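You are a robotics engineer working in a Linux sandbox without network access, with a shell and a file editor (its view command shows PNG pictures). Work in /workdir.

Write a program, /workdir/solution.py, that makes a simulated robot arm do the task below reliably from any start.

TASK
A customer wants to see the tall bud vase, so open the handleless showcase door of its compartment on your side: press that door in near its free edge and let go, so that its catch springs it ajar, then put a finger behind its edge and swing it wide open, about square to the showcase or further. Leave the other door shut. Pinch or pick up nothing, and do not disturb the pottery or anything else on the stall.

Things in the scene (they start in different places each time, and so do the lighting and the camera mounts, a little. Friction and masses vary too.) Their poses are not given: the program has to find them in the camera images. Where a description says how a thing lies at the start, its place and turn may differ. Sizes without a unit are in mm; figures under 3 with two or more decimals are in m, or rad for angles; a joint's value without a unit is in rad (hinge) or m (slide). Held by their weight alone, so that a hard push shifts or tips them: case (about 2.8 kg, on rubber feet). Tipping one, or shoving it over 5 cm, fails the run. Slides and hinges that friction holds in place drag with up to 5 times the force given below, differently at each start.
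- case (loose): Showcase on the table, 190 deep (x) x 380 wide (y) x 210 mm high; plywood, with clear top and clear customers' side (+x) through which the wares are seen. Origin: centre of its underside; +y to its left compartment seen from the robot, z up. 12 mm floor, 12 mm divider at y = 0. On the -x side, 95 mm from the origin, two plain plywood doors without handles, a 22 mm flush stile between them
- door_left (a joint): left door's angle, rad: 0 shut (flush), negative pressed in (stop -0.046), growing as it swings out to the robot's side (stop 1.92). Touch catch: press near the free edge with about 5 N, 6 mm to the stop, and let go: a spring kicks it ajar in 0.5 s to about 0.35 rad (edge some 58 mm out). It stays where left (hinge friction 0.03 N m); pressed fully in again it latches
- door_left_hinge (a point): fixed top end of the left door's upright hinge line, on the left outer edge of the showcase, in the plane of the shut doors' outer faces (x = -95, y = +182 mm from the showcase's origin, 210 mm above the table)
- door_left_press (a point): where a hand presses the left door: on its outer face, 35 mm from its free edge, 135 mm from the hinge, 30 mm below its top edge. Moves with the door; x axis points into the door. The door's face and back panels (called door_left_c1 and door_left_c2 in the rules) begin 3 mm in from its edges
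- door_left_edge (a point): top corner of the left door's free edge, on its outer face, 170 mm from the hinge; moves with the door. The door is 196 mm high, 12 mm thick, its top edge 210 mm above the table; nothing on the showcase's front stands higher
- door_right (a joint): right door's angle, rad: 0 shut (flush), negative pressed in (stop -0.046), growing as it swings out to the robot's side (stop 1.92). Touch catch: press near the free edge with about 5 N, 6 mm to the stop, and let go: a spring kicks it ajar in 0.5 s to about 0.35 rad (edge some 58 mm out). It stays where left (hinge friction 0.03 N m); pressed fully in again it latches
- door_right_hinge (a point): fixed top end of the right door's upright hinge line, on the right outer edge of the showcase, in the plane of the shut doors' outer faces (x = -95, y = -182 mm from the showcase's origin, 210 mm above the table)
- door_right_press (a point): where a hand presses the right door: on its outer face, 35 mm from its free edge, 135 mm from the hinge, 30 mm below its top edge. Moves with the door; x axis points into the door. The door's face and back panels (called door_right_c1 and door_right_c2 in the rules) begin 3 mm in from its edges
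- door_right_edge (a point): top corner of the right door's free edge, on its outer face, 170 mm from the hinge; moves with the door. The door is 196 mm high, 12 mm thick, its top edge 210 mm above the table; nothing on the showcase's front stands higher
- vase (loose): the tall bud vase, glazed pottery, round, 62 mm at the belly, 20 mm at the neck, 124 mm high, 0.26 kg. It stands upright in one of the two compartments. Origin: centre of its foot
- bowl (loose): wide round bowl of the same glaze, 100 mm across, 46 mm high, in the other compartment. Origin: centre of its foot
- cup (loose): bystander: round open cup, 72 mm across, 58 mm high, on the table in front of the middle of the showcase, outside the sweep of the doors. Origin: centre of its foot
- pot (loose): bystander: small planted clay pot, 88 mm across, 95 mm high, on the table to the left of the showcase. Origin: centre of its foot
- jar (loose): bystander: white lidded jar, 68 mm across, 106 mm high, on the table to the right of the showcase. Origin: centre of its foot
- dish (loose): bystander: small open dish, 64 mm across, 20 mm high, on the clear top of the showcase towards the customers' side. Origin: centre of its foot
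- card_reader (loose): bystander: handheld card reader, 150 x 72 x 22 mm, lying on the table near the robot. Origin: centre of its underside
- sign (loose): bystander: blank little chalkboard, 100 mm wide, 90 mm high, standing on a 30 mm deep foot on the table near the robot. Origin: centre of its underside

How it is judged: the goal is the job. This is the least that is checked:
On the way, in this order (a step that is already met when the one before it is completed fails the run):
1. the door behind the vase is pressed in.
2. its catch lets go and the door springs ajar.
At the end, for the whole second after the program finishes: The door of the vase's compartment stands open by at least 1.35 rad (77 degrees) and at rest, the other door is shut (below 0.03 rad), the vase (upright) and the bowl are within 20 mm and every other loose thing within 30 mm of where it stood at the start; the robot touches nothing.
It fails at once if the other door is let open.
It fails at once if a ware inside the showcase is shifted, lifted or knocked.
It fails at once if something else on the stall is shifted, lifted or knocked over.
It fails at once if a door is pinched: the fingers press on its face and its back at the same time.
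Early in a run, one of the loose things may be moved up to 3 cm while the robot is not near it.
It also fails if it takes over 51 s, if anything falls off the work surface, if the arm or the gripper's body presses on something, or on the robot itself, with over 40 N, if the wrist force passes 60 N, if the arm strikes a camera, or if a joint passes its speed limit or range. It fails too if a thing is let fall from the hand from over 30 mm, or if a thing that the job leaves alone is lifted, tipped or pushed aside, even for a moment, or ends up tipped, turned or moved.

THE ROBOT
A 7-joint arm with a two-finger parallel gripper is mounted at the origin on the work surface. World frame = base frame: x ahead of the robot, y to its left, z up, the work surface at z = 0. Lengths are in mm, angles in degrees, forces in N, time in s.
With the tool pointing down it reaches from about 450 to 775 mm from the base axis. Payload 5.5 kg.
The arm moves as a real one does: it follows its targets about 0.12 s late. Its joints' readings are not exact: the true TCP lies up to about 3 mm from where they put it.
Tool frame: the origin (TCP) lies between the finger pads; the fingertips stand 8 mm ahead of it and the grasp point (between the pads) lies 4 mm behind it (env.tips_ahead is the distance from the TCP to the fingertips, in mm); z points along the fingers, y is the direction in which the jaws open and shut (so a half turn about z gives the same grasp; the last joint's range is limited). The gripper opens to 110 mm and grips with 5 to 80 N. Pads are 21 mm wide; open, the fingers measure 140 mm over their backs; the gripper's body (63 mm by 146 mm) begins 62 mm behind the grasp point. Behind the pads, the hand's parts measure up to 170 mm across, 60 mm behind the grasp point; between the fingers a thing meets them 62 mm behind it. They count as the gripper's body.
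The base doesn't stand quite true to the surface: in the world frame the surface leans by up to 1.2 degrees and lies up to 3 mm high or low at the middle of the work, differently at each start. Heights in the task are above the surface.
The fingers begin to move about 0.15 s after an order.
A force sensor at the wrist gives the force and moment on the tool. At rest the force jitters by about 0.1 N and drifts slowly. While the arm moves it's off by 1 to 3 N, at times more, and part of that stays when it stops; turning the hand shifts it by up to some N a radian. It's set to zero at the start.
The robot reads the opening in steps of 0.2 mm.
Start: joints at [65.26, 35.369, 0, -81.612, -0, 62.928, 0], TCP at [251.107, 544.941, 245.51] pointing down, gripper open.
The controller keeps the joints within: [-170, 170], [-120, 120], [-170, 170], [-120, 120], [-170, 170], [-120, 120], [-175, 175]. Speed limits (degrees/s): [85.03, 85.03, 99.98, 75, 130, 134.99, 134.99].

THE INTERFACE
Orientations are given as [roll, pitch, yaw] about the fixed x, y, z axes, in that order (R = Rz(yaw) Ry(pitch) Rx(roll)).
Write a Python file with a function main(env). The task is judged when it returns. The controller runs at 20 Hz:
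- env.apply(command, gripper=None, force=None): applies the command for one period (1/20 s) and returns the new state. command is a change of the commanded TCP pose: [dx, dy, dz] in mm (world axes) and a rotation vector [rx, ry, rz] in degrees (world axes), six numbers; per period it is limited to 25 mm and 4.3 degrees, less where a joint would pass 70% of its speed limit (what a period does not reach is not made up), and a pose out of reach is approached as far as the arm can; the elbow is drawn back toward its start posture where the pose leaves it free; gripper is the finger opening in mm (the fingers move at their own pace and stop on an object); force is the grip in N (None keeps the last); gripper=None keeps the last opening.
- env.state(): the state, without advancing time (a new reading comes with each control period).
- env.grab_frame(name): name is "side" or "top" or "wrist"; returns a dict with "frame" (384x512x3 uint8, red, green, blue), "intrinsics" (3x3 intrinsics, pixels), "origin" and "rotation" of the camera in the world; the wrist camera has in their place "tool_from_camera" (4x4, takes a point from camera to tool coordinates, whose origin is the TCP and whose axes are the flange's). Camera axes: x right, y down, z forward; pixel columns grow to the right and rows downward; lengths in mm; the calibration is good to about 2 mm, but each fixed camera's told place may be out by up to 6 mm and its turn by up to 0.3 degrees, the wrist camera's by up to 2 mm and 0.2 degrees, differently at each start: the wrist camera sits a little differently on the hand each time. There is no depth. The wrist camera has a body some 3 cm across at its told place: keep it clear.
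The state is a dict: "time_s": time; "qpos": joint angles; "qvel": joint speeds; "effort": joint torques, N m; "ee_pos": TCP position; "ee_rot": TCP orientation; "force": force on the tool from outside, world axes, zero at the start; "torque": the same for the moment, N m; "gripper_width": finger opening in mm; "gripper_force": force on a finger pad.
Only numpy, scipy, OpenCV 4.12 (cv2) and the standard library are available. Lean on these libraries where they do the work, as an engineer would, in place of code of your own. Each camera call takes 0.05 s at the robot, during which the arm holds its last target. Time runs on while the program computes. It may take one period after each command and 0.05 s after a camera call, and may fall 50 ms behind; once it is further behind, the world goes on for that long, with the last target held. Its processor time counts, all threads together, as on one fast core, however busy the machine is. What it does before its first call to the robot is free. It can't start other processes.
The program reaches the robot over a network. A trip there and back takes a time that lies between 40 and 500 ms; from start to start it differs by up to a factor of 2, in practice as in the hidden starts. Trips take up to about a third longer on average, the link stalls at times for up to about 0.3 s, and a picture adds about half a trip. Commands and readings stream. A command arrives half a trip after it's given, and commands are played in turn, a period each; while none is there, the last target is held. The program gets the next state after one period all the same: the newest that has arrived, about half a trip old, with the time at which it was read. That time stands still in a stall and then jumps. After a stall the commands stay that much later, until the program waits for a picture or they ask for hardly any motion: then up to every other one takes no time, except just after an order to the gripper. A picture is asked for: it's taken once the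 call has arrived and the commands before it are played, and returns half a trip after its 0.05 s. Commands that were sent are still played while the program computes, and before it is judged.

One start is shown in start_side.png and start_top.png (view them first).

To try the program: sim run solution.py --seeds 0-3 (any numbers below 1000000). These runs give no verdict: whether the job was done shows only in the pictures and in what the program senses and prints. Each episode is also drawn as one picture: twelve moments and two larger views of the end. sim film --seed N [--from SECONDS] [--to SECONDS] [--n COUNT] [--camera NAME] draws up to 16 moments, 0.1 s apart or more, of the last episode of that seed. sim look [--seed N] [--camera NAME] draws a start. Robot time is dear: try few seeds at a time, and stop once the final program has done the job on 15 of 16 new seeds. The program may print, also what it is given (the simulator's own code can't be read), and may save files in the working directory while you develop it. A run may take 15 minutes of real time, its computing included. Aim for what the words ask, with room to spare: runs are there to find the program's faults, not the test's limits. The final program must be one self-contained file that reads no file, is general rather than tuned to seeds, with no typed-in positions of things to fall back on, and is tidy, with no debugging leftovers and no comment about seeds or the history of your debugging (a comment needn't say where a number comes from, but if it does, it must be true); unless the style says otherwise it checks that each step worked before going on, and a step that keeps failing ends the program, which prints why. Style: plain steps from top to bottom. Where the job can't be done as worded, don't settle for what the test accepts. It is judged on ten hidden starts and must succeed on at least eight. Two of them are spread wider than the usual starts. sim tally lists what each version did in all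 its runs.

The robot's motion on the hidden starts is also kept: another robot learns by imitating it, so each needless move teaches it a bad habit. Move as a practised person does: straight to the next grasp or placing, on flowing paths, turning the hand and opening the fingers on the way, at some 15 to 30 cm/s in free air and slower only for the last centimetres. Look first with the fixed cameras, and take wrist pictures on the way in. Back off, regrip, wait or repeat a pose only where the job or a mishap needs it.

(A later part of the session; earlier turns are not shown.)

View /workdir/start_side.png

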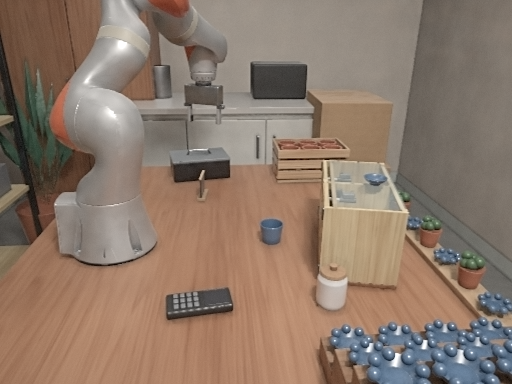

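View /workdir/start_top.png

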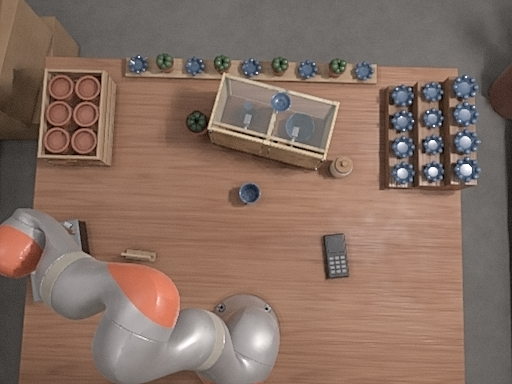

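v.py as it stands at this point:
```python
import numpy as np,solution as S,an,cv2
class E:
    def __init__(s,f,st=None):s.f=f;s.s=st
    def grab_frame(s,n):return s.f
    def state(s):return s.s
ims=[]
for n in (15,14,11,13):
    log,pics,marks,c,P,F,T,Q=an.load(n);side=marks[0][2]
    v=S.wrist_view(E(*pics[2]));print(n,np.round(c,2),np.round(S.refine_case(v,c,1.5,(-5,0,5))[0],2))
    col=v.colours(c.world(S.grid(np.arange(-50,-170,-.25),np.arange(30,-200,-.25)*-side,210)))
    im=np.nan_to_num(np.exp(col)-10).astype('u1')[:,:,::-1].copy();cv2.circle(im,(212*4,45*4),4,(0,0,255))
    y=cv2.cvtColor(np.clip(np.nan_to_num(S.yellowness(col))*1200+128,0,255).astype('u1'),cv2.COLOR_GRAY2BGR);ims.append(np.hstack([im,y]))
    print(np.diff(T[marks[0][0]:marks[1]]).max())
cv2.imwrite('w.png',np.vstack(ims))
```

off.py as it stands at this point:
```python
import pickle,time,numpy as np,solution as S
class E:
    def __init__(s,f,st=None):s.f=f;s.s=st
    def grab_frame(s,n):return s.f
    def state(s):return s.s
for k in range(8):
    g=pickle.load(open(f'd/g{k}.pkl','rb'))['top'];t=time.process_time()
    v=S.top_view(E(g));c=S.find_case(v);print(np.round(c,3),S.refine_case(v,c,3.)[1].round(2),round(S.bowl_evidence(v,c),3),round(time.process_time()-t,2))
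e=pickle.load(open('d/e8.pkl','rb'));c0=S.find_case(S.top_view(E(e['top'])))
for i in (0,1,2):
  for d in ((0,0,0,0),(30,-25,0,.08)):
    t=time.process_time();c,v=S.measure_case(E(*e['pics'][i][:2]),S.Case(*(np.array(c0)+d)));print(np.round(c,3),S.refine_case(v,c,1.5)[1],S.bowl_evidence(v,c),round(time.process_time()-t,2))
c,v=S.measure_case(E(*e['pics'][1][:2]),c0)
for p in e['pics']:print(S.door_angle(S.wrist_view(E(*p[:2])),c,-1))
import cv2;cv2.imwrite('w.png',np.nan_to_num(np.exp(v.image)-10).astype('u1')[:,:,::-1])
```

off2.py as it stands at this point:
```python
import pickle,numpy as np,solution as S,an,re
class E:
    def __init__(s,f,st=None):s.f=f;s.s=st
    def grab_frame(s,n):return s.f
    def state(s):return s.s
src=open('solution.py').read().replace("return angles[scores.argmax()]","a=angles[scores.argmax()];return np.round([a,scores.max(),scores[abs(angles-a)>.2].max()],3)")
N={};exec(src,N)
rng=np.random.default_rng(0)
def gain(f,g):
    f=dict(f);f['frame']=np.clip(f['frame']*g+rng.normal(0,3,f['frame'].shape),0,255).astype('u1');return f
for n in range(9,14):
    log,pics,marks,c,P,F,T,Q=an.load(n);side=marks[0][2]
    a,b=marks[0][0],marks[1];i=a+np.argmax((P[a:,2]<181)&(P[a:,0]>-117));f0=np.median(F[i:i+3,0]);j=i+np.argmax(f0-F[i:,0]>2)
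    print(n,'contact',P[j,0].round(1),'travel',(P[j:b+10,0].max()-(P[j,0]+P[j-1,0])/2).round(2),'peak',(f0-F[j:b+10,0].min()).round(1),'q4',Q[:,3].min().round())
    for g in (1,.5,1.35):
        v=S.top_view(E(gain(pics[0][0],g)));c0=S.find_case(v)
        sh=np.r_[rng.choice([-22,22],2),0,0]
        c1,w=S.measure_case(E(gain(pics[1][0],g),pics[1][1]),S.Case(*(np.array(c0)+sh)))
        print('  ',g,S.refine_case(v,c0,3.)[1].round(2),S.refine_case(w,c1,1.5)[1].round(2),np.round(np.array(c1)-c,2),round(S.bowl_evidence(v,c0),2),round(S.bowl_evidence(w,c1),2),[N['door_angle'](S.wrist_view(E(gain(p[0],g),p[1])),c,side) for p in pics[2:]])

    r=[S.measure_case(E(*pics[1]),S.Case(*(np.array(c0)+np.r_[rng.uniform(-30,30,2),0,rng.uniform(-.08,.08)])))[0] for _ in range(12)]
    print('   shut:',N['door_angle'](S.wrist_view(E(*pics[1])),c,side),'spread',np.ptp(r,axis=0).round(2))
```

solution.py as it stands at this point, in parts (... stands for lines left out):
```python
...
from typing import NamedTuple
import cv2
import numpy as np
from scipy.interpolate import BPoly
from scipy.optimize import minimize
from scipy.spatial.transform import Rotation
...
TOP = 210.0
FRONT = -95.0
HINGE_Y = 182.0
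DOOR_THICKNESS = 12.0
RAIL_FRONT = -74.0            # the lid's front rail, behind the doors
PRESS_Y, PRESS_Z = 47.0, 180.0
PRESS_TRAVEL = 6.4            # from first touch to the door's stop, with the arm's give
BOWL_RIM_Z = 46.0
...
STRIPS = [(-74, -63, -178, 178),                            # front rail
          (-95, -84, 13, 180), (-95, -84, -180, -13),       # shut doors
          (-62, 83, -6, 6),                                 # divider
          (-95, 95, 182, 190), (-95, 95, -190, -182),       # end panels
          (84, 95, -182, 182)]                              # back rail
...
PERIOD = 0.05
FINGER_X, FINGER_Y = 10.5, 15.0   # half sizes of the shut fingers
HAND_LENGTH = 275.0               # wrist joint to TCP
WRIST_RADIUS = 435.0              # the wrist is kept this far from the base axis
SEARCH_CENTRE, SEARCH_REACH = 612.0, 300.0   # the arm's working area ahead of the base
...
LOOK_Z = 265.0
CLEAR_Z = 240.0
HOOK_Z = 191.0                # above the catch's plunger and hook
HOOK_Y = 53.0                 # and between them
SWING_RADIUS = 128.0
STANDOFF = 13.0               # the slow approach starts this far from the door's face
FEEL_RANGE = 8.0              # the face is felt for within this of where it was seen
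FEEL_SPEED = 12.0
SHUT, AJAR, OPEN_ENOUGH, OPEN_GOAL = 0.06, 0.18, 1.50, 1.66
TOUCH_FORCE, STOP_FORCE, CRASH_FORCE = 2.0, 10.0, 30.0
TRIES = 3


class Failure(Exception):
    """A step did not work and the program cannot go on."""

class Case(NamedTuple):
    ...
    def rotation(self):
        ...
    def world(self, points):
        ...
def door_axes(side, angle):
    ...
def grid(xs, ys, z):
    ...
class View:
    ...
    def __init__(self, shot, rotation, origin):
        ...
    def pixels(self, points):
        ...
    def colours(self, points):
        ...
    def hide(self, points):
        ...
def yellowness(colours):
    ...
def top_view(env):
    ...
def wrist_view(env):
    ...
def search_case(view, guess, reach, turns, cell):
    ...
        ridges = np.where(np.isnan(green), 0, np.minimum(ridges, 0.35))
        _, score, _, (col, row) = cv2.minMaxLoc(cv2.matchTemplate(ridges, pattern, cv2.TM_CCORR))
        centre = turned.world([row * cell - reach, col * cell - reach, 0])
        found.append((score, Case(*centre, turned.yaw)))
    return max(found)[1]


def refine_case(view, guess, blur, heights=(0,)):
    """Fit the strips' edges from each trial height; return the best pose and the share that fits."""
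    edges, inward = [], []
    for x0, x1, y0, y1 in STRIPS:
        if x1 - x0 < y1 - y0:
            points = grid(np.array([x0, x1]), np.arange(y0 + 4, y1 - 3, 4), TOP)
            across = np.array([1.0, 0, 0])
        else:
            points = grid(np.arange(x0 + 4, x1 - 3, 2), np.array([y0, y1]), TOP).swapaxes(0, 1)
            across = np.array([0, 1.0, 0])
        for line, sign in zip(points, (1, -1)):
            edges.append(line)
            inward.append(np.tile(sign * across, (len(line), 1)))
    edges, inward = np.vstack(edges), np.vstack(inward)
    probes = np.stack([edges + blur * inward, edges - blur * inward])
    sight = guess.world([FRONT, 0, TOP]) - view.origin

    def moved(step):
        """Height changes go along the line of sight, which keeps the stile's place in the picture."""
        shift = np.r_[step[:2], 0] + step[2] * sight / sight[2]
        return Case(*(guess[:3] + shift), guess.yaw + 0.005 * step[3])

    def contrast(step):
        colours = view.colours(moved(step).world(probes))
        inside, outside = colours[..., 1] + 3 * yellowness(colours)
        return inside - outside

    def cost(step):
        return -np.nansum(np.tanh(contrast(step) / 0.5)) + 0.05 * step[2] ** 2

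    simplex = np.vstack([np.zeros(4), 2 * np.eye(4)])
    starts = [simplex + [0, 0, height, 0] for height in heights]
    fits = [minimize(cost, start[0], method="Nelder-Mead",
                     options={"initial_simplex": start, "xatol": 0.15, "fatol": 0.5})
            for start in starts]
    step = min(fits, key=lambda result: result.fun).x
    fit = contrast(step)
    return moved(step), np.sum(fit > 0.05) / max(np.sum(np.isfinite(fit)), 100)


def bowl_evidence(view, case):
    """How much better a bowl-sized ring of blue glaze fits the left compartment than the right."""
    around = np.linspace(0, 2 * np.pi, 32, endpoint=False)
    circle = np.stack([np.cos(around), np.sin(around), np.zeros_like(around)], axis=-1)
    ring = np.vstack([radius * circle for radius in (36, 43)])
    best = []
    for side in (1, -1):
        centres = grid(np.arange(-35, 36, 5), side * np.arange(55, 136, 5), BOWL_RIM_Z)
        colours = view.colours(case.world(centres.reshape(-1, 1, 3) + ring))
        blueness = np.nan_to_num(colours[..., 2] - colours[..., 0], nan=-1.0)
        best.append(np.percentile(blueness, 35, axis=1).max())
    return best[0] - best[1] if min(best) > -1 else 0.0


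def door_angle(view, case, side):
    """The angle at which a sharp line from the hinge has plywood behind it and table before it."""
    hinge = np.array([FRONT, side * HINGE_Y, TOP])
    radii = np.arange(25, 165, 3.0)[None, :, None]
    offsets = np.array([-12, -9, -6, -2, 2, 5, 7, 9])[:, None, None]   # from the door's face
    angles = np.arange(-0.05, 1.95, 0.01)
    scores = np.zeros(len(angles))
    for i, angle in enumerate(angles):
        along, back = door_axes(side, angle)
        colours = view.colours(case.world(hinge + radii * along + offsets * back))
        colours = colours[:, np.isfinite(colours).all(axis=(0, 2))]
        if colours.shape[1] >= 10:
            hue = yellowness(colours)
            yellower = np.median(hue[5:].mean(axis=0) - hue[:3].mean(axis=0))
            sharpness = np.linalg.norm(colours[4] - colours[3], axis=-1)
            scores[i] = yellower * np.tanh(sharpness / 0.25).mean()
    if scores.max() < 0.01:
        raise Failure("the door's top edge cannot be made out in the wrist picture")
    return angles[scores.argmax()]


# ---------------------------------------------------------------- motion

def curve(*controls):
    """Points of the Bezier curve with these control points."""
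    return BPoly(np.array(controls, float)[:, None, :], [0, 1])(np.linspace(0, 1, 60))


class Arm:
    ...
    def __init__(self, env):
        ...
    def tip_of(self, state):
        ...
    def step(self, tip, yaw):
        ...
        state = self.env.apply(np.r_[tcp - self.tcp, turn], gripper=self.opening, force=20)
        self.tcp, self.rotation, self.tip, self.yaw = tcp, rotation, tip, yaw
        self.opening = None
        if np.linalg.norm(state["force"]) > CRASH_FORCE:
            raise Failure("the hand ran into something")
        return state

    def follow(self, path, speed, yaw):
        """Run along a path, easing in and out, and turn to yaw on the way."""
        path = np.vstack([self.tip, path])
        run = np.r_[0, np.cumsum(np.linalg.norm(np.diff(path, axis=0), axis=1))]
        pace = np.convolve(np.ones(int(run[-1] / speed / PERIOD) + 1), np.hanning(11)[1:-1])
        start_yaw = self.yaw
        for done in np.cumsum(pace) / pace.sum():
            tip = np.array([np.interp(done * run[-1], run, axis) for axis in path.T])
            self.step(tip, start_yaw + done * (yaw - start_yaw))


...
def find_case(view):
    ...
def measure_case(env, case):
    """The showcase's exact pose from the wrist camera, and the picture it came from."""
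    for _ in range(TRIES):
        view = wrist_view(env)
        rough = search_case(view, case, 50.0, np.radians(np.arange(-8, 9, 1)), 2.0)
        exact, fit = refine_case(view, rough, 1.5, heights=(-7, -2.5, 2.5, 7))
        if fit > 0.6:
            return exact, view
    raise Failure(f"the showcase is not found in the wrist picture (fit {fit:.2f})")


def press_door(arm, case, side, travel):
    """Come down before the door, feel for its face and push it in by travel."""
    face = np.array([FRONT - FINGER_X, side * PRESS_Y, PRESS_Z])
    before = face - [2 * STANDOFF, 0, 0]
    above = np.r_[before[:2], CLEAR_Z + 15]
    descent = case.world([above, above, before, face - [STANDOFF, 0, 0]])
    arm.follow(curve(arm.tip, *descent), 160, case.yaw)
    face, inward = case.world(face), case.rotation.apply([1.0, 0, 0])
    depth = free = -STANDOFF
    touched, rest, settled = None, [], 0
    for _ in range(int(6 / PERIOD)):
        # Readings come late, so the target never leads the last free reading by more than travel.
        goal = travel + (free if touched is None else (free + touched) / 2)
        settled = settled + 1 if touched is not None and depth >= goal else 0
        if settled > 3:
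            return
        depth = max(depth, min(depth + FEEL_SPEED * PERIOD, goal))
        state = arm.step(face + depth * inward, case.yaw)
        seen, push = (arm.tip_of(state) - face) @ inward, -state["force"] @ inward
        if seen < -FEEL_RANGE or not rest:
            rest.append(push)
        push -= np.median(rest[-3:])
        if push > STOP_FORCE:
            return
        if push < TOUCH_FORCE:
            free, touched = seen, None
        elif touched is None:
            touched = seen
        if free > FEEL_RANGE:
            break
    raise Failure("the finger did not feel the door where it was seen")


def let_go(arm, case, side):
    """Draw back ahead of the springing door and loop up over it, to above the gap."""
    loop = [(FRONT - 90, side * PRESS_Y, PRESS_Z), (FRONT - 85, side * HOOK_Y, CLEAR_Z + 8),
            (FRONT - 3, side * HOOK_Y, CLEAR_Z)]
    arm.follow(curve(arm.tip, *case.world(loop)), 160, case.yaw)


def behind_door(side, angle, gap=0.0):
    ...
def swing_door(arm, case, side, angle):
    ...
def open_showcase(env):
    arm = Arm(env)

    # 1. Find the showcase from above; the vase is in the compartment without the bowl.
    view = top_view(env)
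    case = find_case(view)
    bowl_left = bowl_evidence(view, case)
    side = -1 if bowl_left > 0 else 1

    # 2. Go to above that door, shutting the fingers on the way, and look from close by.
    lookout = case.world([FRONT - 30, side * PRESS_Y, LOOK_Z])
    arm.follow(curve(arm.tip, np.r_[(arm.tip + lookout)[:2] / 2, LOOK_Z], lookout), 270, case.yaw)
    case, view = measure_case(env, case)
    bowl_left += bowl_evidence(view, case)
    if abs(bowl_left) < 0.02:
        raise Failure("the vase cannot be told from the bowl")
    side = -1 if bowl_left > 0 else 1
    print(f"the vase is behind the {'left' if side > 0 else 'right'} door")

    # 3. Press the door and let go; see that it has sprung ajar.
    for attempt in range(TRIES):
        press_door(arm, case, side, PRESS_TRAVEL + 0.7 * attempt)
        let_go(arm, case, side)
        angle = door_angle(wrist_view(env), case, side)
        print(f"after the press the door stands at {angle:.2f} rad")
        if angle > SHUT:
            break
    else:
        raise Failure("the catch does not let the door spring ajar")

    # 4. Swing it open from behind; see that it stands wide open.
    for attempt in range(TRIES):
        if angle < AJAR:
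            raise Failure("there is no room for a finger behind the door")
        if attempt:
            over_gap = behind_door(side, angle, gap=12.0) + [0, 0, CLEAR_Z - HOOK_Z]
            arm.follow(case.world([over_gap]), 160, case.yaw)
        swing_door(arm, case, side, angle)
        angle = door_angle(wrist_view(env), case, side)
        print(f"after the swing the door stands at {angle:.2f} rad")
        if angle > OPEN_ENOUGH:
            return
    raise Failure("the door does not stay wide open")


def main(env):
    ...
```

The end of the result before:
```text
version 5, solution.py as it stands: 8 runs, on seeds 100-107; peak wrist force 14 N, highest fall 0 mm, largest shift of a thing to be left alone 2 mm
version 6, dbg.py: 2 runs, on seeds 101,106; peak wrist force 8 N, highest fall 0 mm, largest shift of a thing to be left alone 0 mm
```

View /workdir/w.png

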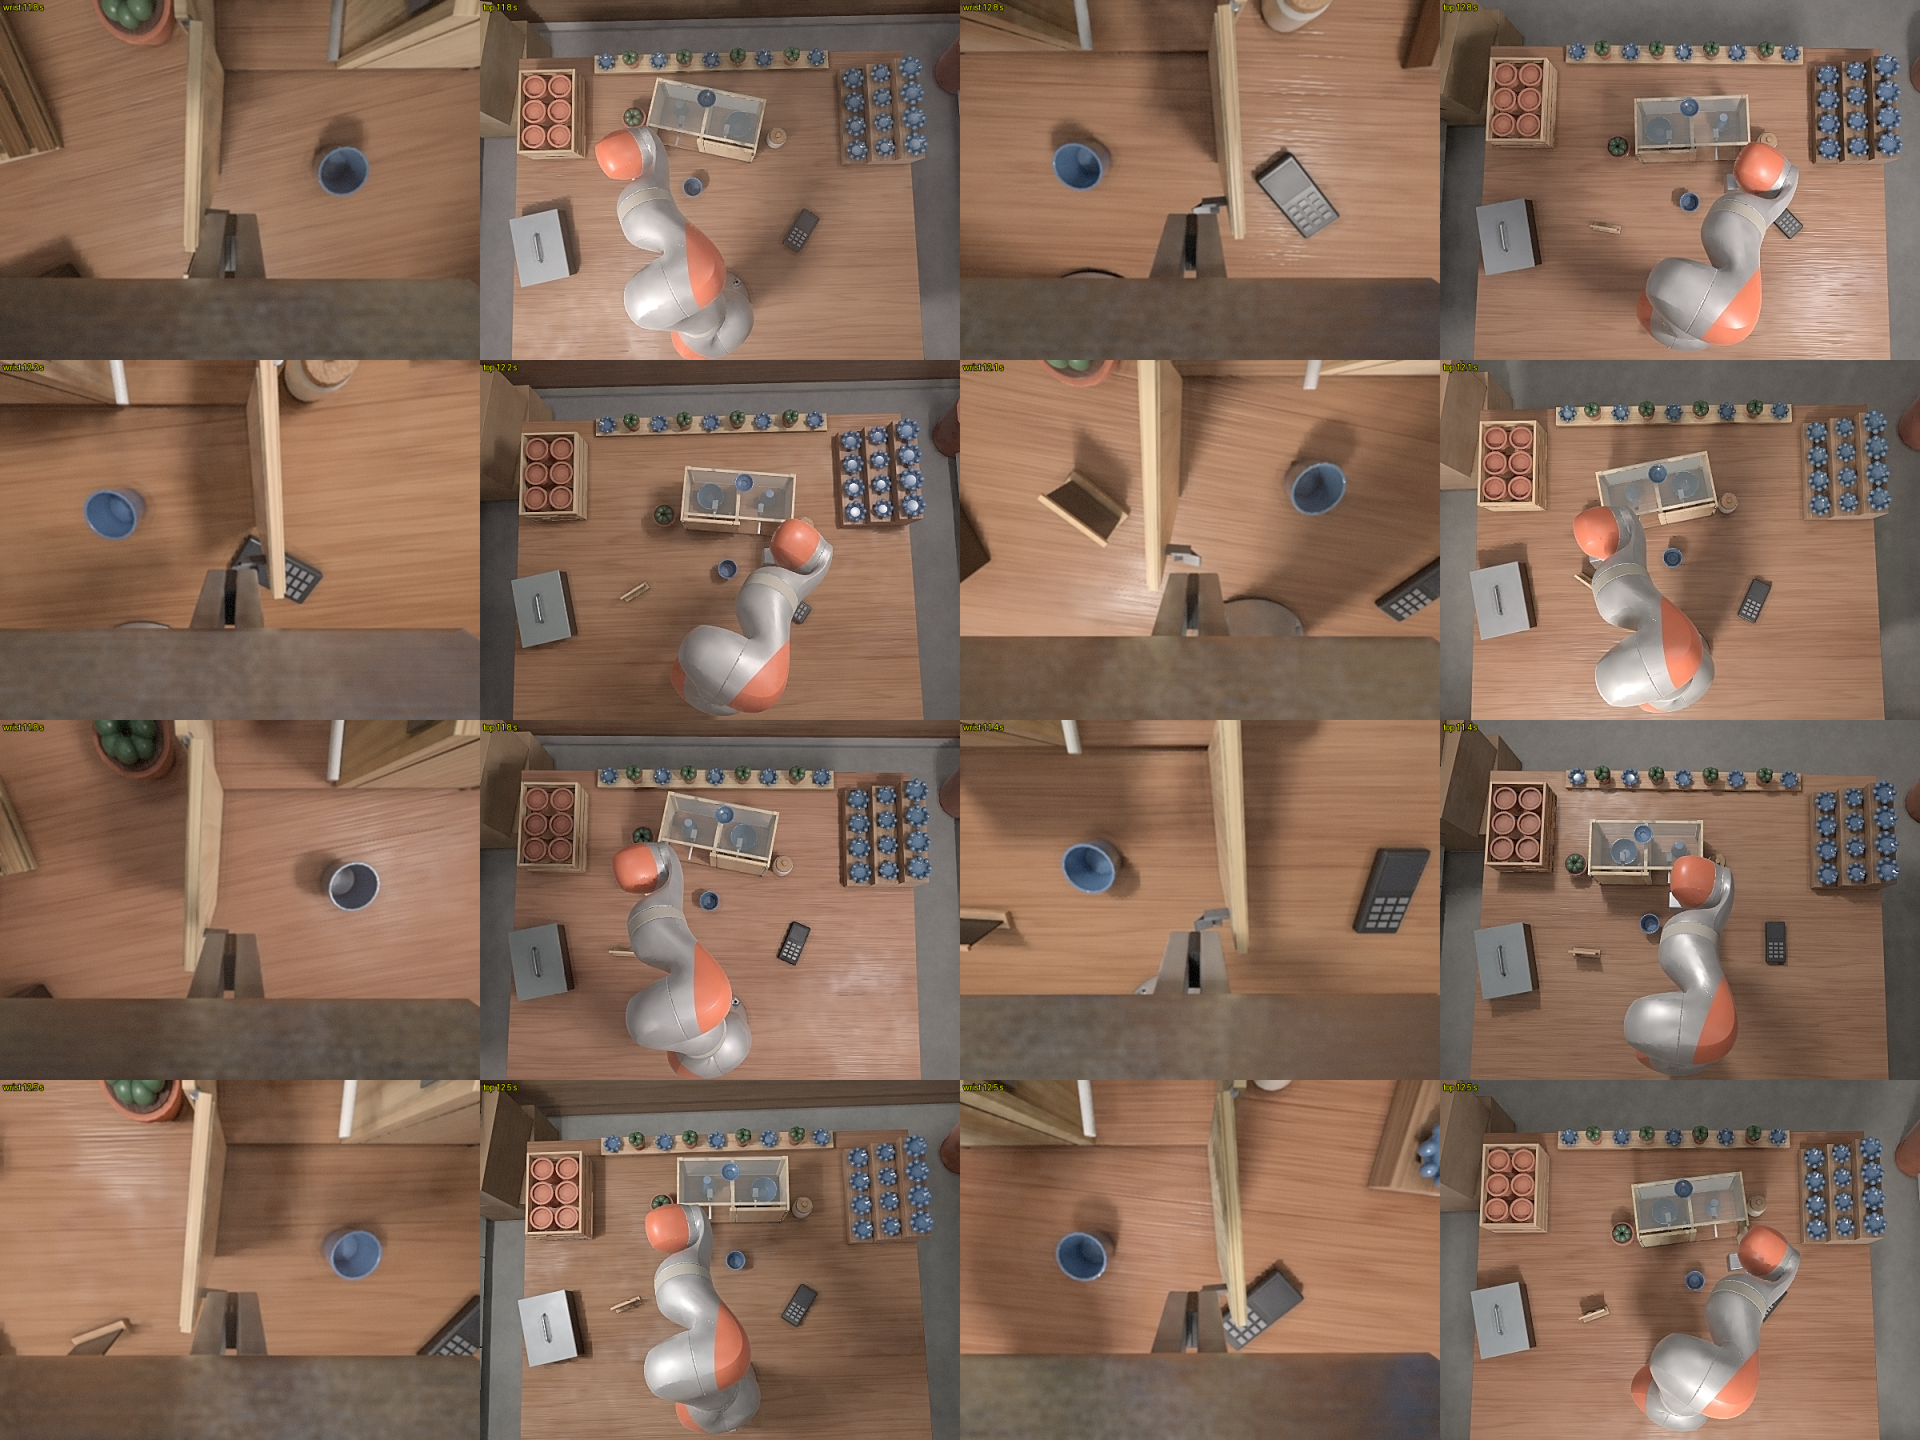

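```bash
cd /workdir; python3 - <<'E'
s=open('solution.py').read()
def R(a,b):
    global s
    assert s.count(a)==1,a
    s=s.replace(a,b)
a=s.index("def door_angle");b=s.index("# ---------------------------------------------------------------- motion")
s=s[:a]+'''def door_angle(view, case, side):
    """The angle at which a line from the hinge has plywood behind it and table before it."""
    hinge = np.array([FRONT, side * HINGE_Y, TOP])
    radii = np.arange(25, 165, 3.0)[None, :, None]
    offsets = np.array([-7, -5, -3, 3, 5, 7])[:, None, None]   # from the door's face
    angles = np.arange(-0.05, 1.95, 0.01)
    scores = np.zeros(len(angles))
    for i, angle in enumerate(angles):
        along, back = door_axes(side, angle)
        hue = yellowness(view.colours(case.world(hinge + radii * along + offsets * back)))
        rise = hue[3:].mean(axis=0) - hue[:3].mean(axis=0)
        if np.sum(np.isfinite(rise)) >= 10:
            scores[i] = np.nanmedian(rise)
    if scores.max() < 0.015:
        raise Failure("the door's top edge cannot be made out in the wrist picture")
    return angles[scores.argmax()]


'''+s[b:]
a=s.index("    depth = free = -STANDOFF");b=s.index("def let_go")
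s=s[:a]+'''    depth = free = -STANDOFF          # the target, and the last reading without contact
    touched = None                    # the first reading with contact
    rest, pushes = [], []
    for _ in range(int(8 / PERIOD)):
        # Readings come late, so full speed is kept only as far as the stop cannot be.
        # Where a stall has hidden the moment of contact, the rest is done at a creep.
        safe = free + travel + 0.3
        goal = safe if touched is None else max(safe, touched + travel - 0.3)
        if touched is not None and depth >= goal:
            arm.settle()
            return
        if depth < safe:
            depth = min(depth + FEEL_SPEED * PERIOD, safe)
        elif depth < goal:
            depth = min(depth + CREEP_SPEED * PERIOD, goal)
        state = arm.step(face + depth * inward, case.yaw)
        seen, push = (arm.tip_of(state) - face) @ inward, -state["force"] @ inward
        if seen < -FEEL_RANGE or not rest:
            rest.append(push)
        push -= np.median(rest[-3:])
        if push < TOUCH_FORCE:
            free, touched, pushes = seen, None, []
        else:
            touched = seen if touched is None else touched
            pushes.append(push)
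            if seen > free + travel / 2 and push > np.median(pushes) + STOP_RISE:
                return
        if push > PRESS_LIMIT:
            return
        if free > FEEL_RANGE:
            break
    raise Failure("the finger did not feel the door where it was seen")


'''+s[b:]
R("FEEL_SPEED = 12.0\n","FEEL_SPEED, CREEP_SPEED = 12.0, 1.5\n")
R("TOUCH_FORCE, STOP_FORCE, CRASH_FORCE = 2.0, 10.0, 30.0","TOUCH_FORCE, PRESS_LIMIT, CRASH_FORCE = 2.0, 12.0, 30.0\nSTOP_RISE = 2.0               # force above the catch's own that shows the door is at its stop")
R('''    def follow(self''','''    def settle(self):
        """Let the arm catch up with its target."""
        for _ in range(3):
            self.step(self.tip, self.yaw)

    def follow(self''')
R('''        pace = np.convolve(np.ones(int(run[-1] / speed / PERIOD) + 1), np.hanning(11)[1:-1])
''','''        ease = np.hanning(max(11, speed // 16))[1:-1]
        pace = np.convolve(np.ones(int(run[-1] / speed / PERIOD) + 1), ease)
''')
R('''    case, view = measure_case(env, case)
''','''    arm.settle()
    case, view = measure_case(env, case)
''')
open('solution.py','w').write(s)
E
sed -i 's/range(9,14)/range(9,16)/; s/abs(angles-a)>.2/abs(angles-a)>.12/' off2.py; python3 off2.py | cut -c1-150
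cat > mock.py <<'E'
import numpy as np,solution as S
class M:
    tips_ahead=8.
    def __init__(s,r,err,delay,stall):
        s.r,s.err,s.delay,s.stall=r,err,delay,stall;s.c=np.array([600-125.,47,273]);s.p=s.c.copy();s.h=[];s.t0=None;s.mx=-9
    def state(s):return dict(ee_pos=s.p.copy(),ee_rot=[180,0,180],force=np.zeros(3))
    def apply(s,c,**k):
        s.c=s.c+c[:3];s.p=s.p+(s.c-s.p)*.5
        d=s.p[0]-(600-105.5+s.err) if s.p[2]<215 else -9
        f=0 if d<0 else min(15*d,5.5+.1*d)+min(20*max(0,d-6.6),7)
        s.mx=max(s.mx,d-.4)
        s.h.append(dict(ee_pos=s.p.copy(),ee_rot=[180,0,180],force=np.array([2-f,0,0])+s.r.normal(0,.2,3)))
        n=len(s.h)-1
        if s.t0 is None and d>-3.:s.t0=n+s.r.integers(0,5)
        i=max(0,n-s.delay)
        if s.t0 is not None and s.t0<=i<s.t0+s.stall:i=s.t0
        return s.h[i]
r=np.random.default_rng(0)
for delay in (2,5,12):
  for stall in (0,6):
    o=[]
    for _ in range(40):
        m=M(r,r.uniform(-5,5),delay,stall);a=S.Arm(m);S.press_door(a,S.Case(600,0,0,0),1,S.PRESS_TRAVEL);[a.step(a.tip,0) for _ in range(2)];o.append((m.mx,len(m.h)*.05))
    print(delay,stall,np.min(o,0).round(2),np.max(o,0).round(2))
E
python3 mock.py
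```

```text
9 contact -109.1 travel 5.67 peak 6.7 q4 -111.0
   1 0.93 0.95 [ 0.15 -0.    0.22  0.  ] -0.17 -0.16 [array([0.37 , 0.041, 0.032]), array([1.65 , 0.052, 0.016])]
   0.5 0.9 0.9 [-0.02 -0.67  0.83 -0.  ] -0.15 -0.12 [array([0.32 , 0.049, 0.021]), array([1.64 , 0.053, 0.016])]
   1.35 0.95 0.96 [ 0.03 -0.03  0.24 -0.  ] -0.17 -0.17 [array([0.35 , 0.081, 0.016]), array([1.66 , 0.096, 0.015])]
   shut: [0.    0.044 0.004] spread [0.07 0.08 0.14 0.  ]
10 contact -106.1 travel 5.66 peak 6.4 q4 -103.0
   1 0.92 0.98 [ 0.31 -3.4  -3.76  0.  ] 0.14 0.13 [array([0.3  , 0.088, 0.039]), array([1.63 , 0.081, 0.023])]
   0.5 0.9 0.96 [ 0.14 -3.27 -4.47  0.  ] 0.13 0.11 [array([0.28 , 0.086, 0.038]), array([1.64 , 0.077, 0.025])]
   1.35 0.89 0.99 [ 0.02 -3.14 -3.87  0.  ] 0.15 0.12 [array([0.29 , 0.12 , 0.016]), array([1.64 , 0.105, 0.023])]
   shut: [0.    0.084 0.004] spread [0.09 0.12 0.19 0.  ]
11 contact -108.0 travel 5.95 peak 7.0 q4 -110.0
   1 0.95 0.96 [0.1  0.17 0.51 0.  ] 0.22 0.27 [array([0.31 , 0.053, 0.014]), array([1.65 , 0.055, 0.011])]
   0.5 0.95 0.94 [ 0.05 -0.06  0.58  0.  ] 0.2 0.23 [array([0.33 , 0.051, 0.029]), array([1.66 , 0.047, 0.023])]
   1.35 0.94 0.96 [-0.21 -0.25 -0.37 -0.  ] 0.22 0.26 [array([0.34 , 0.059, 0.008]), array([1.65 , 0.108, 0.011])]
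   shut: [0.02  0.047 0.006] spread [0.15 0.29 0.48 0.  ]
12 contact -106.9 travel 5.91 peak 6.0 q4 -110.0
   1 0.89 0.96 [ 0.1   0.01 -0.23 -0.  ] -0.15 -0.17 [array([0.29 , 0.033, 0.018]), array([1.65 , 0.034, 0.011])]
   0.5 0.86 0.9 [ 0.36 -0.56  1.64 -0.  ] -0.13 -0.14 [array([0.34 , 0.042, 0.032]), array([1.65 , 0.041, 0.031])]
   1.35 0.92 0.97 [ 0.13  0.18  0.22 -0.  ] -0.16 -0.18 [array([0.34 , 0.06 , 0.013]), array([1.65 , 0.064, 0.009])]
   shut: [-0.01   0.039  0.001] spread [0.1  0.31 0.61 0.  ]
13 contact -107.5 travel 6.02 peak 6.2 q4 -111.0
   1 0.93 0.96 [-0.05  0.12  0.08  0.  ] 0.15 0.15 [array([0.31 , 0.051, 0.028]), array([1.66 , 0.057, 0.026])]
   0.5 0.91 0.93 [ 0.13 -0.14  0.05  0.  ] 0.12 0.12 [array([0.31 , 0.063, 0.026]), array([1.65 , 0.06 , 0.025])]
   1.35 0.94 0.97 [-0.16 -0.16 -0.16 -0.  ] 0.15 0.15 [array([0.3  , 0.054, 0.019]), array([1.64 , 0.106, 0.024])]
   shut: [0.01  0.058 0.002] spread [0.06 0.06 0.19 0.  ]
14 contact -107.4 travel 5.97 peak 7.1 q4 -105.0
   1 0.94 0.9 [-0.78  5.65 -7.23  0.  ] -0.2 -0.2 [array([0.29 , 0.04 , 0.017]), array([1.66 , 0.038, 0.018])]
   0.5 0.93 0.86 [-0.61  4.92 -6.8  -0.  ] -0.15 -0.18 [array([0.4  , 0.044, 0.026]), array([1.66 , 0.041, 0.02 ])]
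   1.35 0.94 0.88 [-0.62  4.16 -5.22  0.  ] -0.21 -0.21 [array([0.33 , 0.094, 0.009]), array([1.66 , 0.09 , 0.016])]
   shut: [0.    0.041 0.003] spread [0.79 6.81 8.85 0.  ]
15 contact -105.9 travel 6.01 peak 6.7 q4 -113.0
   1 0.92 0.96 [-0.2  -0.53 -0.55  0.  ] 0.16 0.13 [array([0.28 , 0.053, 0.029]), array([1.65 , 0.05 , 0.023])]
   0.5 0.88 0.92 [0.08 0.85 0.7  0.  ] 0.14 0.12 [array([0.27 , 0.049, 0.028]), array([1.65 , 0.056, 0.032])]
   1.35 0.94 0.97 [-0.08  0.15  0.35 -0.  ] 0.18 0.15 [array([0.31 , 0.07 , 0.026]), array([1.65 , 0.067, 0.02 ])]
   shut: [0.    0.054 0.003] spread [0.13 0.1  0.21 0.  ]
2 0 [5.82 2.55] [6.43 3.35]
2 6 [6.4  2.95] [6.59 5.1 ]
5 0 [5.84 2.5 ] [6.43 3.3 ]
5 6 [6.32 2.8 ] [6.83 5.  ]
12 0 [5.88 3.1 ] [6.42 4.05]
12 6 [5.9 3.5] [7.33 5.8 ]
```

```bash
cd /workdir; cat > v.py <<'E'
import numpy as np,solution as S,an,cv2
class E:
    def __init__(s,f,st=None):s.f=f;s.s=st
    def grab_frame(s,n):return s.f
    def state(s):return s.s
log,pics,marks,c,P,F,T,Q=an.load(14)
v=S.wrist_view(E(*pics[1]));c0=S.find_case(S.top_view(E(pics[0][0])));r=np.random.default_rng(1)
for _ in range(8):
    g=S.Case(*(np.array(c0)+np.r_[r.uniform(-30,30,2),0,r.uniform(-.08,.08)]))
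    ro=S.search_case(v,g,50.,np.radians(np.arange(-8,9,1)),2.);f=S.refine_case(v,ro,1.5,(-7,-2.5,2.5,7));print(np.round(np.array(ro)-c,2),np.round(np.array(f[0])-c,2),f[1].round(2))
cv2.imwrite('w.png',cv2.resize(pics[1][0]['frame'][:250,:,::-1],None,fx=3,fy=3,interpolation=cv2.INTER_CUBIC))
E
python3 v.py
```

View /workdir/w.png

```text
[ 0.19  3.12 -3.39  0.  ] [-0.56  5.34 -7.   -0.  ] 0.85
[-0.42  1.79 -3.39 -0.01] [-0.06 -0.11  0.01 -0.  ] 0.99
[ 0.07  1.3  -3.39 -0.  ] [ 0.01 -0.13 -0.09 -0.  ] 0.99
[-0.6   2.27 -3.39 -0.01] [-0.04 -0.06 -0.   -0.  ] 0.99
[-0.35  3.21 -3.39  0.01] [-0.68  6.59 -8.58  0.  ] 0.86
[-0.08  2.1  -3.39  0.01] [-0.   -0.01 -0.02 -0.  ] 0.99
[ 0.72  3.51 -3.39  0.01] [-0.74  6.66 -8.75  0.  ] 0.86
[-0.85  2.75 -3.39 -0.01] [-0.01 -0.08  0.02 -0.  ] 0.99
```

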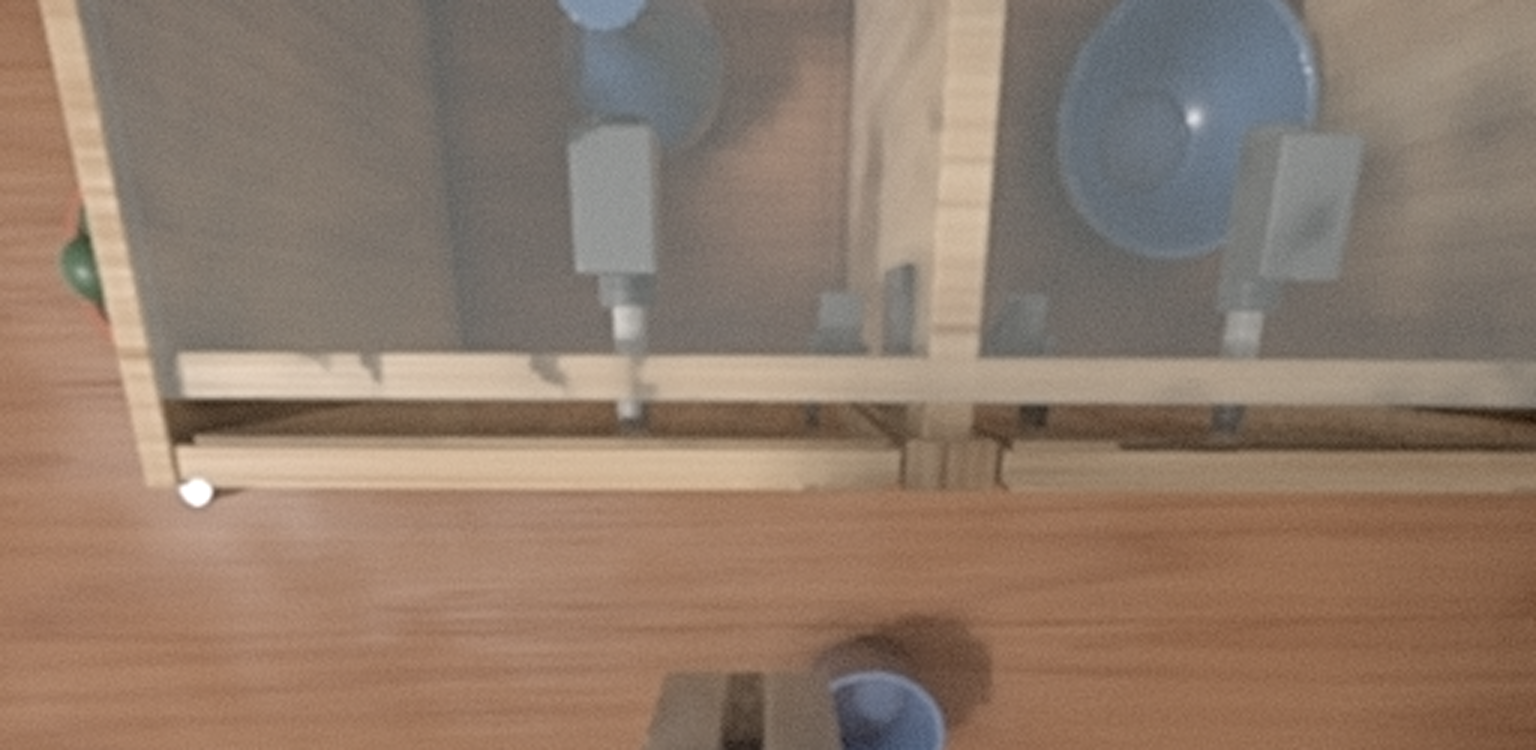

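```bash
cd /workdir; python3 - <<'E'
s=open('solution.py').read()
def R(a,b):
    global s
    assert s.count(a)==1,a
    s=s.replace(a,b)
R("rough, 1.5, heights=(-7, -2.5, 2.5, 7))","rough, 1.5)")
R('''blur, heights=(0,)):
    """Fit the strips' edges from each trial height; return the best pose and the share that fits."""''','''blur):
    """Fit the strips' edges. Returns the pose and the share of seen edge that fits."""''')
a=s.index("    simplex = np.vstack");b=s.index("    fit = contrast(step)")
s=s[:a]+'''    trials = [np.array([0, y, z, 0]) for y in np.arange(-6, 7, 1.5) for z in np.arange(-9, 10, 1.5)]
    start = min(trials, key=cost)
    simplex = start + np.vstack([np.zeros(4), 1.5 * np.eye(4)])
    step = minimize(cost, start, method="Nelder-Mead",
                    options={"initial_simplex": simplex, "xatol": 0.1, "fatol": 0.3}).x
'''+s[b:]
R('''        """Height changes go along the line of sight, which keeps the stile's place in the picture."""
        shift = np.r_[step[:2], 0] + step''','''        """Height changes go along the line of sight, so the stile stays put in the picture."""
        shift = guess.rotation.apply([*step[:2], 0]) + step''')
open('solution.py','w').write(s)
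E
python3 off2.py | cut -c1-70; python3 off.py | head -12
```

```text
9 contact -109.1 travel 5.67 peak 6.7 q4 -111.0
   1 0.93 0.95 [0.08 0.02 0.42 0.  ] -0.17 -0.15 [array([0.37 , 0.041,
   0.5 0.9 0.9 [-0.11 -0.33  0.62  0.  ] -0.14 -0.13 [array([0.32 , 0.
   1.35 0.95 0.96 [-0.   -0.02  0.22 -0.  ] -0.17 -0.17 [array([0.35 ,
   shut: [0.    0.044 0.004] spread [0.09 0.1  0.27 0.  ]
10 contact -106.1 travel 5.66 peak 6.4 q4 -103.0
   1 0.92 0.98 [ 0.33 -3.37 -3.68  0.  ] 0.14 0.13 [array([0.3  , 0.08
   0.5 0.9 0.96 [ 0.13 -3.37 -4.01 -0.  ] 0.13 0.1 [array([0.28 , 0.08
   1.35 0.89 0.99 [ 0.08 -3.11 -3.9   0.  ] 0.15 0.13 [array([0.29 , 0
   shut: [0.    0.084 0.004] spread [0.14 0.14 0.26 0.  ]
11 contact -108.0 travel 5.95 peak 7.0 q4 -110.0
   1 0.95 0.96 [-0.09 -0.12 -0.24  0.  ] 0.22 0.27 [array([0.31 , 0.05
   0.5 0.95 0.92 [ 0.   -0.41 -0.34 -0.  ] 0.2 0.24 [array([0.33 , 0.0
   1.35 0.94 0.96 [-0.02  0.21  0.55 -0.  ] 0.22 0.26 [array([0.34 , 0
   shut: [0.02  0.047 0.006] spread [1.51 5.58 7.82 0.  ]
12 contact -106.9 travel 5.91 peak 6.0 q4 -110.0
   1 0.89 0.96 [ 0.1  -0.12  0.29  0.  ] -0.15 -0.17 [array([0.29 , 0.
   0.5 0.86 0.91 [ 0.14 -0.24  0.64 -0.  ] -0.13 -0.13 [array([0.34 , 
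   1.35 0.92 0.98 [ 0.26 -0.66  0.79  0.  ] -0.16 -0.19 [array([0.34 ,
   shut: [-0.01   0.039  0.001] spread [0.21 0.27 0.66 0.  ]
13 contact -107.5 travel 6.02 peak 6.2 q4 -111.0
   1 0.93 0.96 [ 0.04 -0.19 -0.58  0.  ] 0.15 0.16 [array([0.31 , 0.05
   0.5 0.91 0.92 [ 0.14 -0.16  0.02  0.  ] 0.12 0.12 [array([0.31 , 0.
   1.35 0.94 0.97 [-0.16 -0.07 -0.09 -0.  ] 0.15 0.15 [array([0.3  , 0
   shut: [0.01  0.058 0.002] spread [0.07 0.14 0.21 0.  ]
14 contact -107.4 travel 5.97 peak 7.1 q4 -105.0
   1 0.94 0.97 [-0.73  5.56 -7.22  0.  ] -0.2 -0.2 [array([0.29 , 0.04
   0.5 0.93 0.93 [ 0.15  0.13  0.06 -0.  ] -0.15 -0.16 [array([0.4  , 
   1.35 0.95 0.88 [-0.84  6.72 -8.41  0.  ] -0.22 -0.21 [array([0.33 ,
   shut: [0.    0.041 0.003] spread [0.79 7.09 9.08 0.  ]
15 contact -105.9 travel 6.01 peak 6.7 q4 -113.0
   1 0.92 0.96 [-0.16  0.25  0.7  -0.  ] 0.16 0.14 [array([0.28 , 0.05
   0.5 0.88 0.92 [0.1  0.85 0.75 0.  ] 0.14 0.12 [array([0.27 , 0.049,
   1.35 0.94 0.97 [0.03 0.29 0.46 0.  ] 0.18 0.15 [array([0.31 , 0.07 
   shut: [0.    0.054 0.003] spread [0.14 0.42 0.76 0.  ]
[ 6.42448e+02 -2.41140e+01  0.00000e+00 -2.46000e-01] 0.89 0.202 0.62
[6.66342e+02 4.72170e+01 0.00000e+00 2.23000e-01] 0.94 0.149 0.57
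[ 6.96202e+02  3.76970e+01  0.00000e+00 -2.07000e-01] 0.93 0.198 0.64
[6.32243e+02 3.87700e+00 0.00000e+00 4.10000e-02] 0.94 0.152 0.6
[ 6.6024e+02 -7.7364e+01  0.0000e+00 -2.1300e-01] 0.87 0.169 0.52
[ 6.25223e+02 -5.82620e+01  0.00000e+00 -1.15000e-01] 0.96 -0.17 0.54
[ 6.14548e+02  3.14050e+01  0.00000e+00 -6.00000e-02] 0.91 -0.156 0.56
[ 6.89101e+02  7.74110e+01  0.00000e+00 -1.40000e-01] 0.96 0.231 0.64
[ 6.39472e+02 -2.76580e+01  4.19000e-01 -2.47000e-01] 0.9634408602150538 0.18330054 0.2
[ 6.39458e+02 -2.76120e+01  4.37000e-01 -2.47000e-01] 0.9634408602150538 0.18338713 0.22
[ 6.39553e+02 -2.73540e+01  3.68000e-01 -2.45000e-01] 0.9655172413793104 0.18472128 0.22
[ 6.39622e+02 -2.71860e+01  7.79000e-01 -2.45000e-01] 0.9655172413793104 0.18487146 0.22
```

```bash
cd /workdir; cat > v.py <<'E'
import numpy as np,solution as S,an,cv2
class E:
    def __init__(s,f,st=None):s.f=f;s.s=st
    def grab_frame(s,n):return s.f
    def state(s):return s.s
np.set_printoptions(linewidth=200,suppress=True,precision=2)
for n in (14,11,10,12):
  log,pics,marks,c,P,F,T,Q=an.load(n);side=marks[0][2]
  v=S.wrist_view(E(*pics[1]))
  if n==10:c=S.Case(*(np.array(c)+[.3,-3.3,-3.8,0]))
  def prof(xs,ys,ax):
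    col=v.colours(c.world(S.grid(xs,ys,210)));return np.nanmean(col[...,1]+3*S.yellowness(col),ax)
  print(n,'div',prof(np.arange(-58,10.),np.arange(-10,24.)*side,0))
  print('end174..',prof(np.arange(-90,0.),np.arange(174,198.)*side,0))
  print('x-100..',prof(np.arange(-100,-57.),np.arange(20,170.)*side,1))
E
python3 v.py
```

```text
14 div [4.76 4.76 4.74 4.82 5.14 5.26 5.27 5.27 5.26 5.27 5.26 5.26 5.26 5.27 5.28 5.23 5.17 5.16 5.14 5.12 5.1  5.1  5.12 5.12 5.11 5.1  5.11 5.09 5.04 5.02 5.01 5.02 5.04 5.04]
end174.. [4.91 4.9  4.88 4.86 4.87 4.89 4.9  4.92 5.05 5.24 5.31 5.3  5.3  5.3  5.3  5.25 5.06 4.9  4.9  4.91 4.92 4.91 4.91 4.9 ]
x-100.. [4.87 4.88 4.88 4.88 4.87 5.01 5.22 5.25 5.26 5.29 5.3  5.31 5.3  5.3  5.28 5.13 5.08 4.97 4.67 4.54 4.56 4.58 4.61 4.63 4.61 4.61 4.96 5.27 5.31 5.29 5.29 5.28 5.3  5.3  5.28 5.27 5.14 4.88 4.82
 4.84 4.85 4.85 4.85]
11 div [4.84 4.86 4.87 4.89 5.05 5.21 5.23 5.22 5.21 5.21 5.2  5.23 5.27 5.28 5.27 5.21 5.02 4.89 4.89 4.89 4.88 4.87 4.87 4.87 4.87 4.87 4.87 4.87 4.87 4.87 4.87 4.87 4.87 4.87]
end174.. [5.   5.   5.   5.   5.   5.   4.99 5.   5.09 5.23 5.26 5.26 5.26 5.26 5.26 5.23 5.05 4.74 4.66 4.67 4.67 4.67 4.67 4.67]
x-100.. [4.23 4.23 4.22 4.22 4.48 4.82 5.1  5.26 5.26 5.23 5.25 5.27 5.25 5.22 5.21 5.27 5.25 5.04 4.81 4.72 4.77 4.88 4.92 4.9  4.9  5.01 5.18 5.25 5.25 5.24 5.25 5.28 5.29 5.28 5.3  5.3  5.1  4.91 4.91
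 4.92 4.92 4.91 4.91]
10 div [4.73 4.73 4.72 4.76 5.06 5.3  5.33 5.32 5.32 5.32 5.32 5.32 5.32 5.32 5.32 5.22 4.99 4.88 4.88 4.88 4.87 4.87 4.87 4.87 4.87 4.88 4.88 4.88 4.87 4.85 4.79 4.75 4.73 4.74]
end174.. [4.91 4.92 4.91 4.92 4.91 4.91 4.92 4.95 5.04 5.12 5.14 5.14 5.15 5.14 5.12 5.03 4.76 4.54 4.49 4.48 4.47 4.48 4.48 4.49]
x-100.. [4.68 4.68 4.68 4.7  4.74 4.9  5.09 5.21 5.27 5.29 5.29 5.28 5.27 5.27 5.25 5.1  4.94 4.84 4.67 4.6  4.61 4.61 4.62 4.61 4.58 4.57 4.86 5.11 5.11 5.15 5.2  5.2  5.21 5.21 5.22 5.22 5.1  4.85 4.76
 4.77 4.78 4.78 4.78]
12 div [4.76 4.76 4.75 4.77 4.96 5.08 5.09 5.08 5.08 5.08 5.08 5.08 5.08 5.08 5.08 5.   4.86 4.84 4.84 4.84 4.83 4.83 4.84 4.84 4.83 4.83 4.83 4.84 4.83 4.83 4.82 4.81 4.8  4.79]
end174.. [4.87 4.88 4.88 4.87 4.88 4.91 4.92 4.92 4.98 5.08 5.14 5.14 5.14 5.14 5.14 5.14 5.03 4.89 4.89 4.91 4.9  4.89 4.87 4.85]
x-100.. [4.79 4.79 4.79 4.81 4.82 4.89 5.03 5.14 5.16 5.13 5.17 5.2  5.19 5.19 5.19 4.99 4.69 4.57 4.42 4.36 4.37 4.34 4.33 4.35 4.38 4.37 4.69 5.1  5.18 5.17 5.17 5.17 5.18 5.19 5.2  5.18 5.06 4.86 4.79
 4.8  4.81 4.81 4.8 ]
```

```bash
cd /workdir; python3 - <<'E'
s=open('solution.py').read()
a=s.index("    def contrast(step):");b=s.index("def bowl_evidence")
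s=s[:a]+'''    def contrast(step, points):
        colours = view.colours(moved(step).world(points))
        inside, outside = colours[..., 1] + 3 * yellowness(colours)
        return inside - outside

    def cost(step, points):
        return -np.nansum(np.tanh(contrast(step, points) / 0.5)) + 0.05 * step[2] ** 2

    # The spacing of divider and end panels gives the height; the rails then give depth and turn.
    panels = probes[:, inward[:, 1] != 0]
    shifts = [np.array([0, y, z, 0.0]) for y in range(-7, 8) for z in np.arange(-9, 10, 1.5)]
    shift = min(shifts, key=lambda step: cost(step, panels))
    result = minimize(lambda p: cost(shift + [p[0], 0, 0, p[1]], probes), [0, 0],
                      method="Nelder-Mead",
                      options={"initial_simplex": [[0, 0], [2, 0], [0, 2]], "xatol": 0.1, "fatol": 0.3})
    step = shift + [result.x[0], 0, 0, result.x[1]]
    fit = contrast(step, probes)
    return moved(step), np.sum(fit > 0.05) / max(np.sum(np.isfinite(fit)), 100)


'''+s[b:]
s=s.replace('''    result = minimize(lambda p: cost(shift + [p[0], 0, 0, p[1]], probes), [0, 0],
                      method="Nelder-Mead",
                      options={"initial_simplex": [[0, 0], [2, 0], [0, 2]], "xatol": 0.1, "fatol": 0.3})
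    step = shift + [result.x[0], 0, 0, result.x[1]]
''','''    options = {"initial_simplex": [[0, 0], [2, 0], [0, 2]], "xatol": 0.1, "fatol": 0.3}
    depth, turn = minimize(lambda p: cost(shift + [p[0], 0, 0, p[1]], probes), [0, 0],
                           method="Nelder-Mead", options=options).x
    step = shift + [depth, 0, 0, turn]
''')
open('solution.py','w').write(s)
E
python3 off2.py | cut -c1-70; python3 off.py | head -12
```

```text
9 contact -109.1 travel 5.67 peak 6.7 q4 -111.0
   1 0.93 0.95 [0.16 0.11 0.13 0.  ] -0.17 -0.15 [array([0.37 , 0.041,
   0.5 0.9 0.91 [-0.15  0.16  0.13  0.  ] -0.14 -0.13 [array([0.32 , 0
   1.35 0.96 0.94 [0.12 0.41 0.13 0.  ] -0.16 -0.17 [array([0.35 , 0.0
   shut: [0.    0.044 0.004] spread [0.18 1.09 0.   0.  ]
10 contact -106.1 travel 5.66 peak 6.4 q4 -103.0
   1 0.92 0.98 [ 0.15 -3.03 -4.73  0.  ] 0.14 0.12 [array([0.3  , 0.08
   0.5 0.9 0.96 [ 0.11 -3.06 -4.73  0.  ] 0.13 0.11 [array([0.28 , 0.0
   1.35 0.89 0.99 [ 0.27 -3.16 -3.23 -0.  ] 0.15 0.13 [array([0.29 , 0
   shut: [0.    0.084 0.004] spread [0.23 0.81 0.   0.  ]
11 contact -108.0 travel 5.95 peak 7.0 q4 -110.0
   1 0.95 0.96 [0.08 0.39 1.16 0.  ] 0.22 0.27 [array([0.31 , 0.053, 0
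   0.5 0.95 0.92 [ 0.05 -0.38 -0.34 -0.  ] 0.21 0.24 [array([0.33 , 0.
   1.35 0.94 0.97 [-0.23 -0.24 -0.34 -0.  ] 0.22 0.26 [array([0.34 , 0
   shut: [0.02  0.047 0.006] spread [0.28 0.84 1.5  0.  ]
12 contact -106.9 travel 5.91 peak 6.0 q4 -110.0
   1 0.89 0.94 [0.13 0.26 0.36 0.  ] -0.15 -0.19 [array([0.29 , 0.033,
   0.5 0.86 0.89 [-0.16 -0.7   0.36 -0.  ] -0.13 -0.14 [array([0.34 , 
   1.35 0.92 0.97 [ 0.18 -0.71  0.36 -0.  ] -0.15 -0.18 [array([0.34 ,
   shut: [-0.01   0.039  0.001] spread [0.14 1.11 0.   0.  ]
13 contact -107.5 travel 6.02 peak 6.2 q4 -111.0
   1 0.93 0.94 [ 0.02 -0.45 -0.04 -0.  ] 0.14 0.16 [array([0.31 , 0.05
   0.5 0.9 0.9 [ 0.14 -0.4  -0.04  0.  ] 0.12 0.13 [array([0.31 , 0.06
   1.35 0.94 0.96 [-0.15  0.01 -0.04 -0.  ] 0.15 0.16 [array([0.3  , 0
   shut: [0.01  0.058 0.002] spread [0.09 0.92 0.   0.  ]
14 contact -107.4 travel 5.97 peak 7.1 q4 -105.0
   1 0.94 0.97 [ 0.08 -0.04  1.11 -0.  ] -0.2 -0.19 [array([0.29 , 0.0
   0.5 0.93 0.9 [ 0.21 -0.04  1.11 -0.  ] -0.15 -0.15 [array([0.4  , 0
   1.35 0.95 0.97 [-0.01 -0.04  1.11  0.  ] -0.21 -0.21 [array([0.33 ,
   shut: [0.    0.041 0.003] spread [0.14 0.92 1.5  0.  ]
15 contact -105.9 travel 6.01 peak 6.7 q4 -113.0
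   1 0.92 0.96 [-0.16 -0.05  0.1   0.  ] 0.15 0.14 [array([0.28 , 0.05
   0.5 0.88 0.93 [ 0.06 -0.07  0.1  -0.  ] 0.14 0.14 [array([0.27 , 0.
   1.35 0.93 0.97 [ 0.09 -0.06  0.1  -0.  ] 0.18 0.16 [array([0.31 , 0
   shut: [0.    0.054 0.003] spread [0.15 0.71 0.   0.  ]
[ 6.42586e+02 -2.40580e+01  0.00000e+00 -2.46000e-01] 0.89 0.204 0.58
[6.65802e+02 4.66780e+01 0.00000e+00 2.24000e-01] 0.95 0.146 0.53
[ 6.95275e+02  3.71380e+01  0.00000e+00 -2.07000e-01] 0.93 0.198 0.62
[6.32665e+02 3.90900e+00 0.00000e+00 4.20000e-02] 0.94 0.149 0.71
[ 6.59942e+02 -7.71850e+01  0.00000e+00 -2.12000e-01] 0.87 0.17 0.7
[ 6.24591e+02 -5.81290e+01  0.00000e+00 -1.15000e-01] 0.96 -0.172 0.68
[ 6.14386e+02  3.18570e+01  0.00000e+00 -6.00000e-02] 0.92 -0.153 0.49
[ 6.88443e+02  7.71470e+01  0.00000e+00 -1.38000e-01] 0.96 0.229 0.5
[ 6.39554e+02 -2.74210e+01  0.00000e+00 -2.45000e-01] 0.956989247311828 0.18288465 0.24
[ 6.39728e+02 -2.75180e+01  1.50000e+00 -2.47000e-01] 0.9656652360515021 0.18295339 0.24
[ 6.39364e+02 -2.73730e+01  0.00000e+00 -2.47000e-01] 0.9591397849462365 0.18385401 0.2
[ 6.39587e+02 -2.74830e+01  1.50000e+00 -2.47000e-01] 0.9505376344086022 0.1903803 0.2
```

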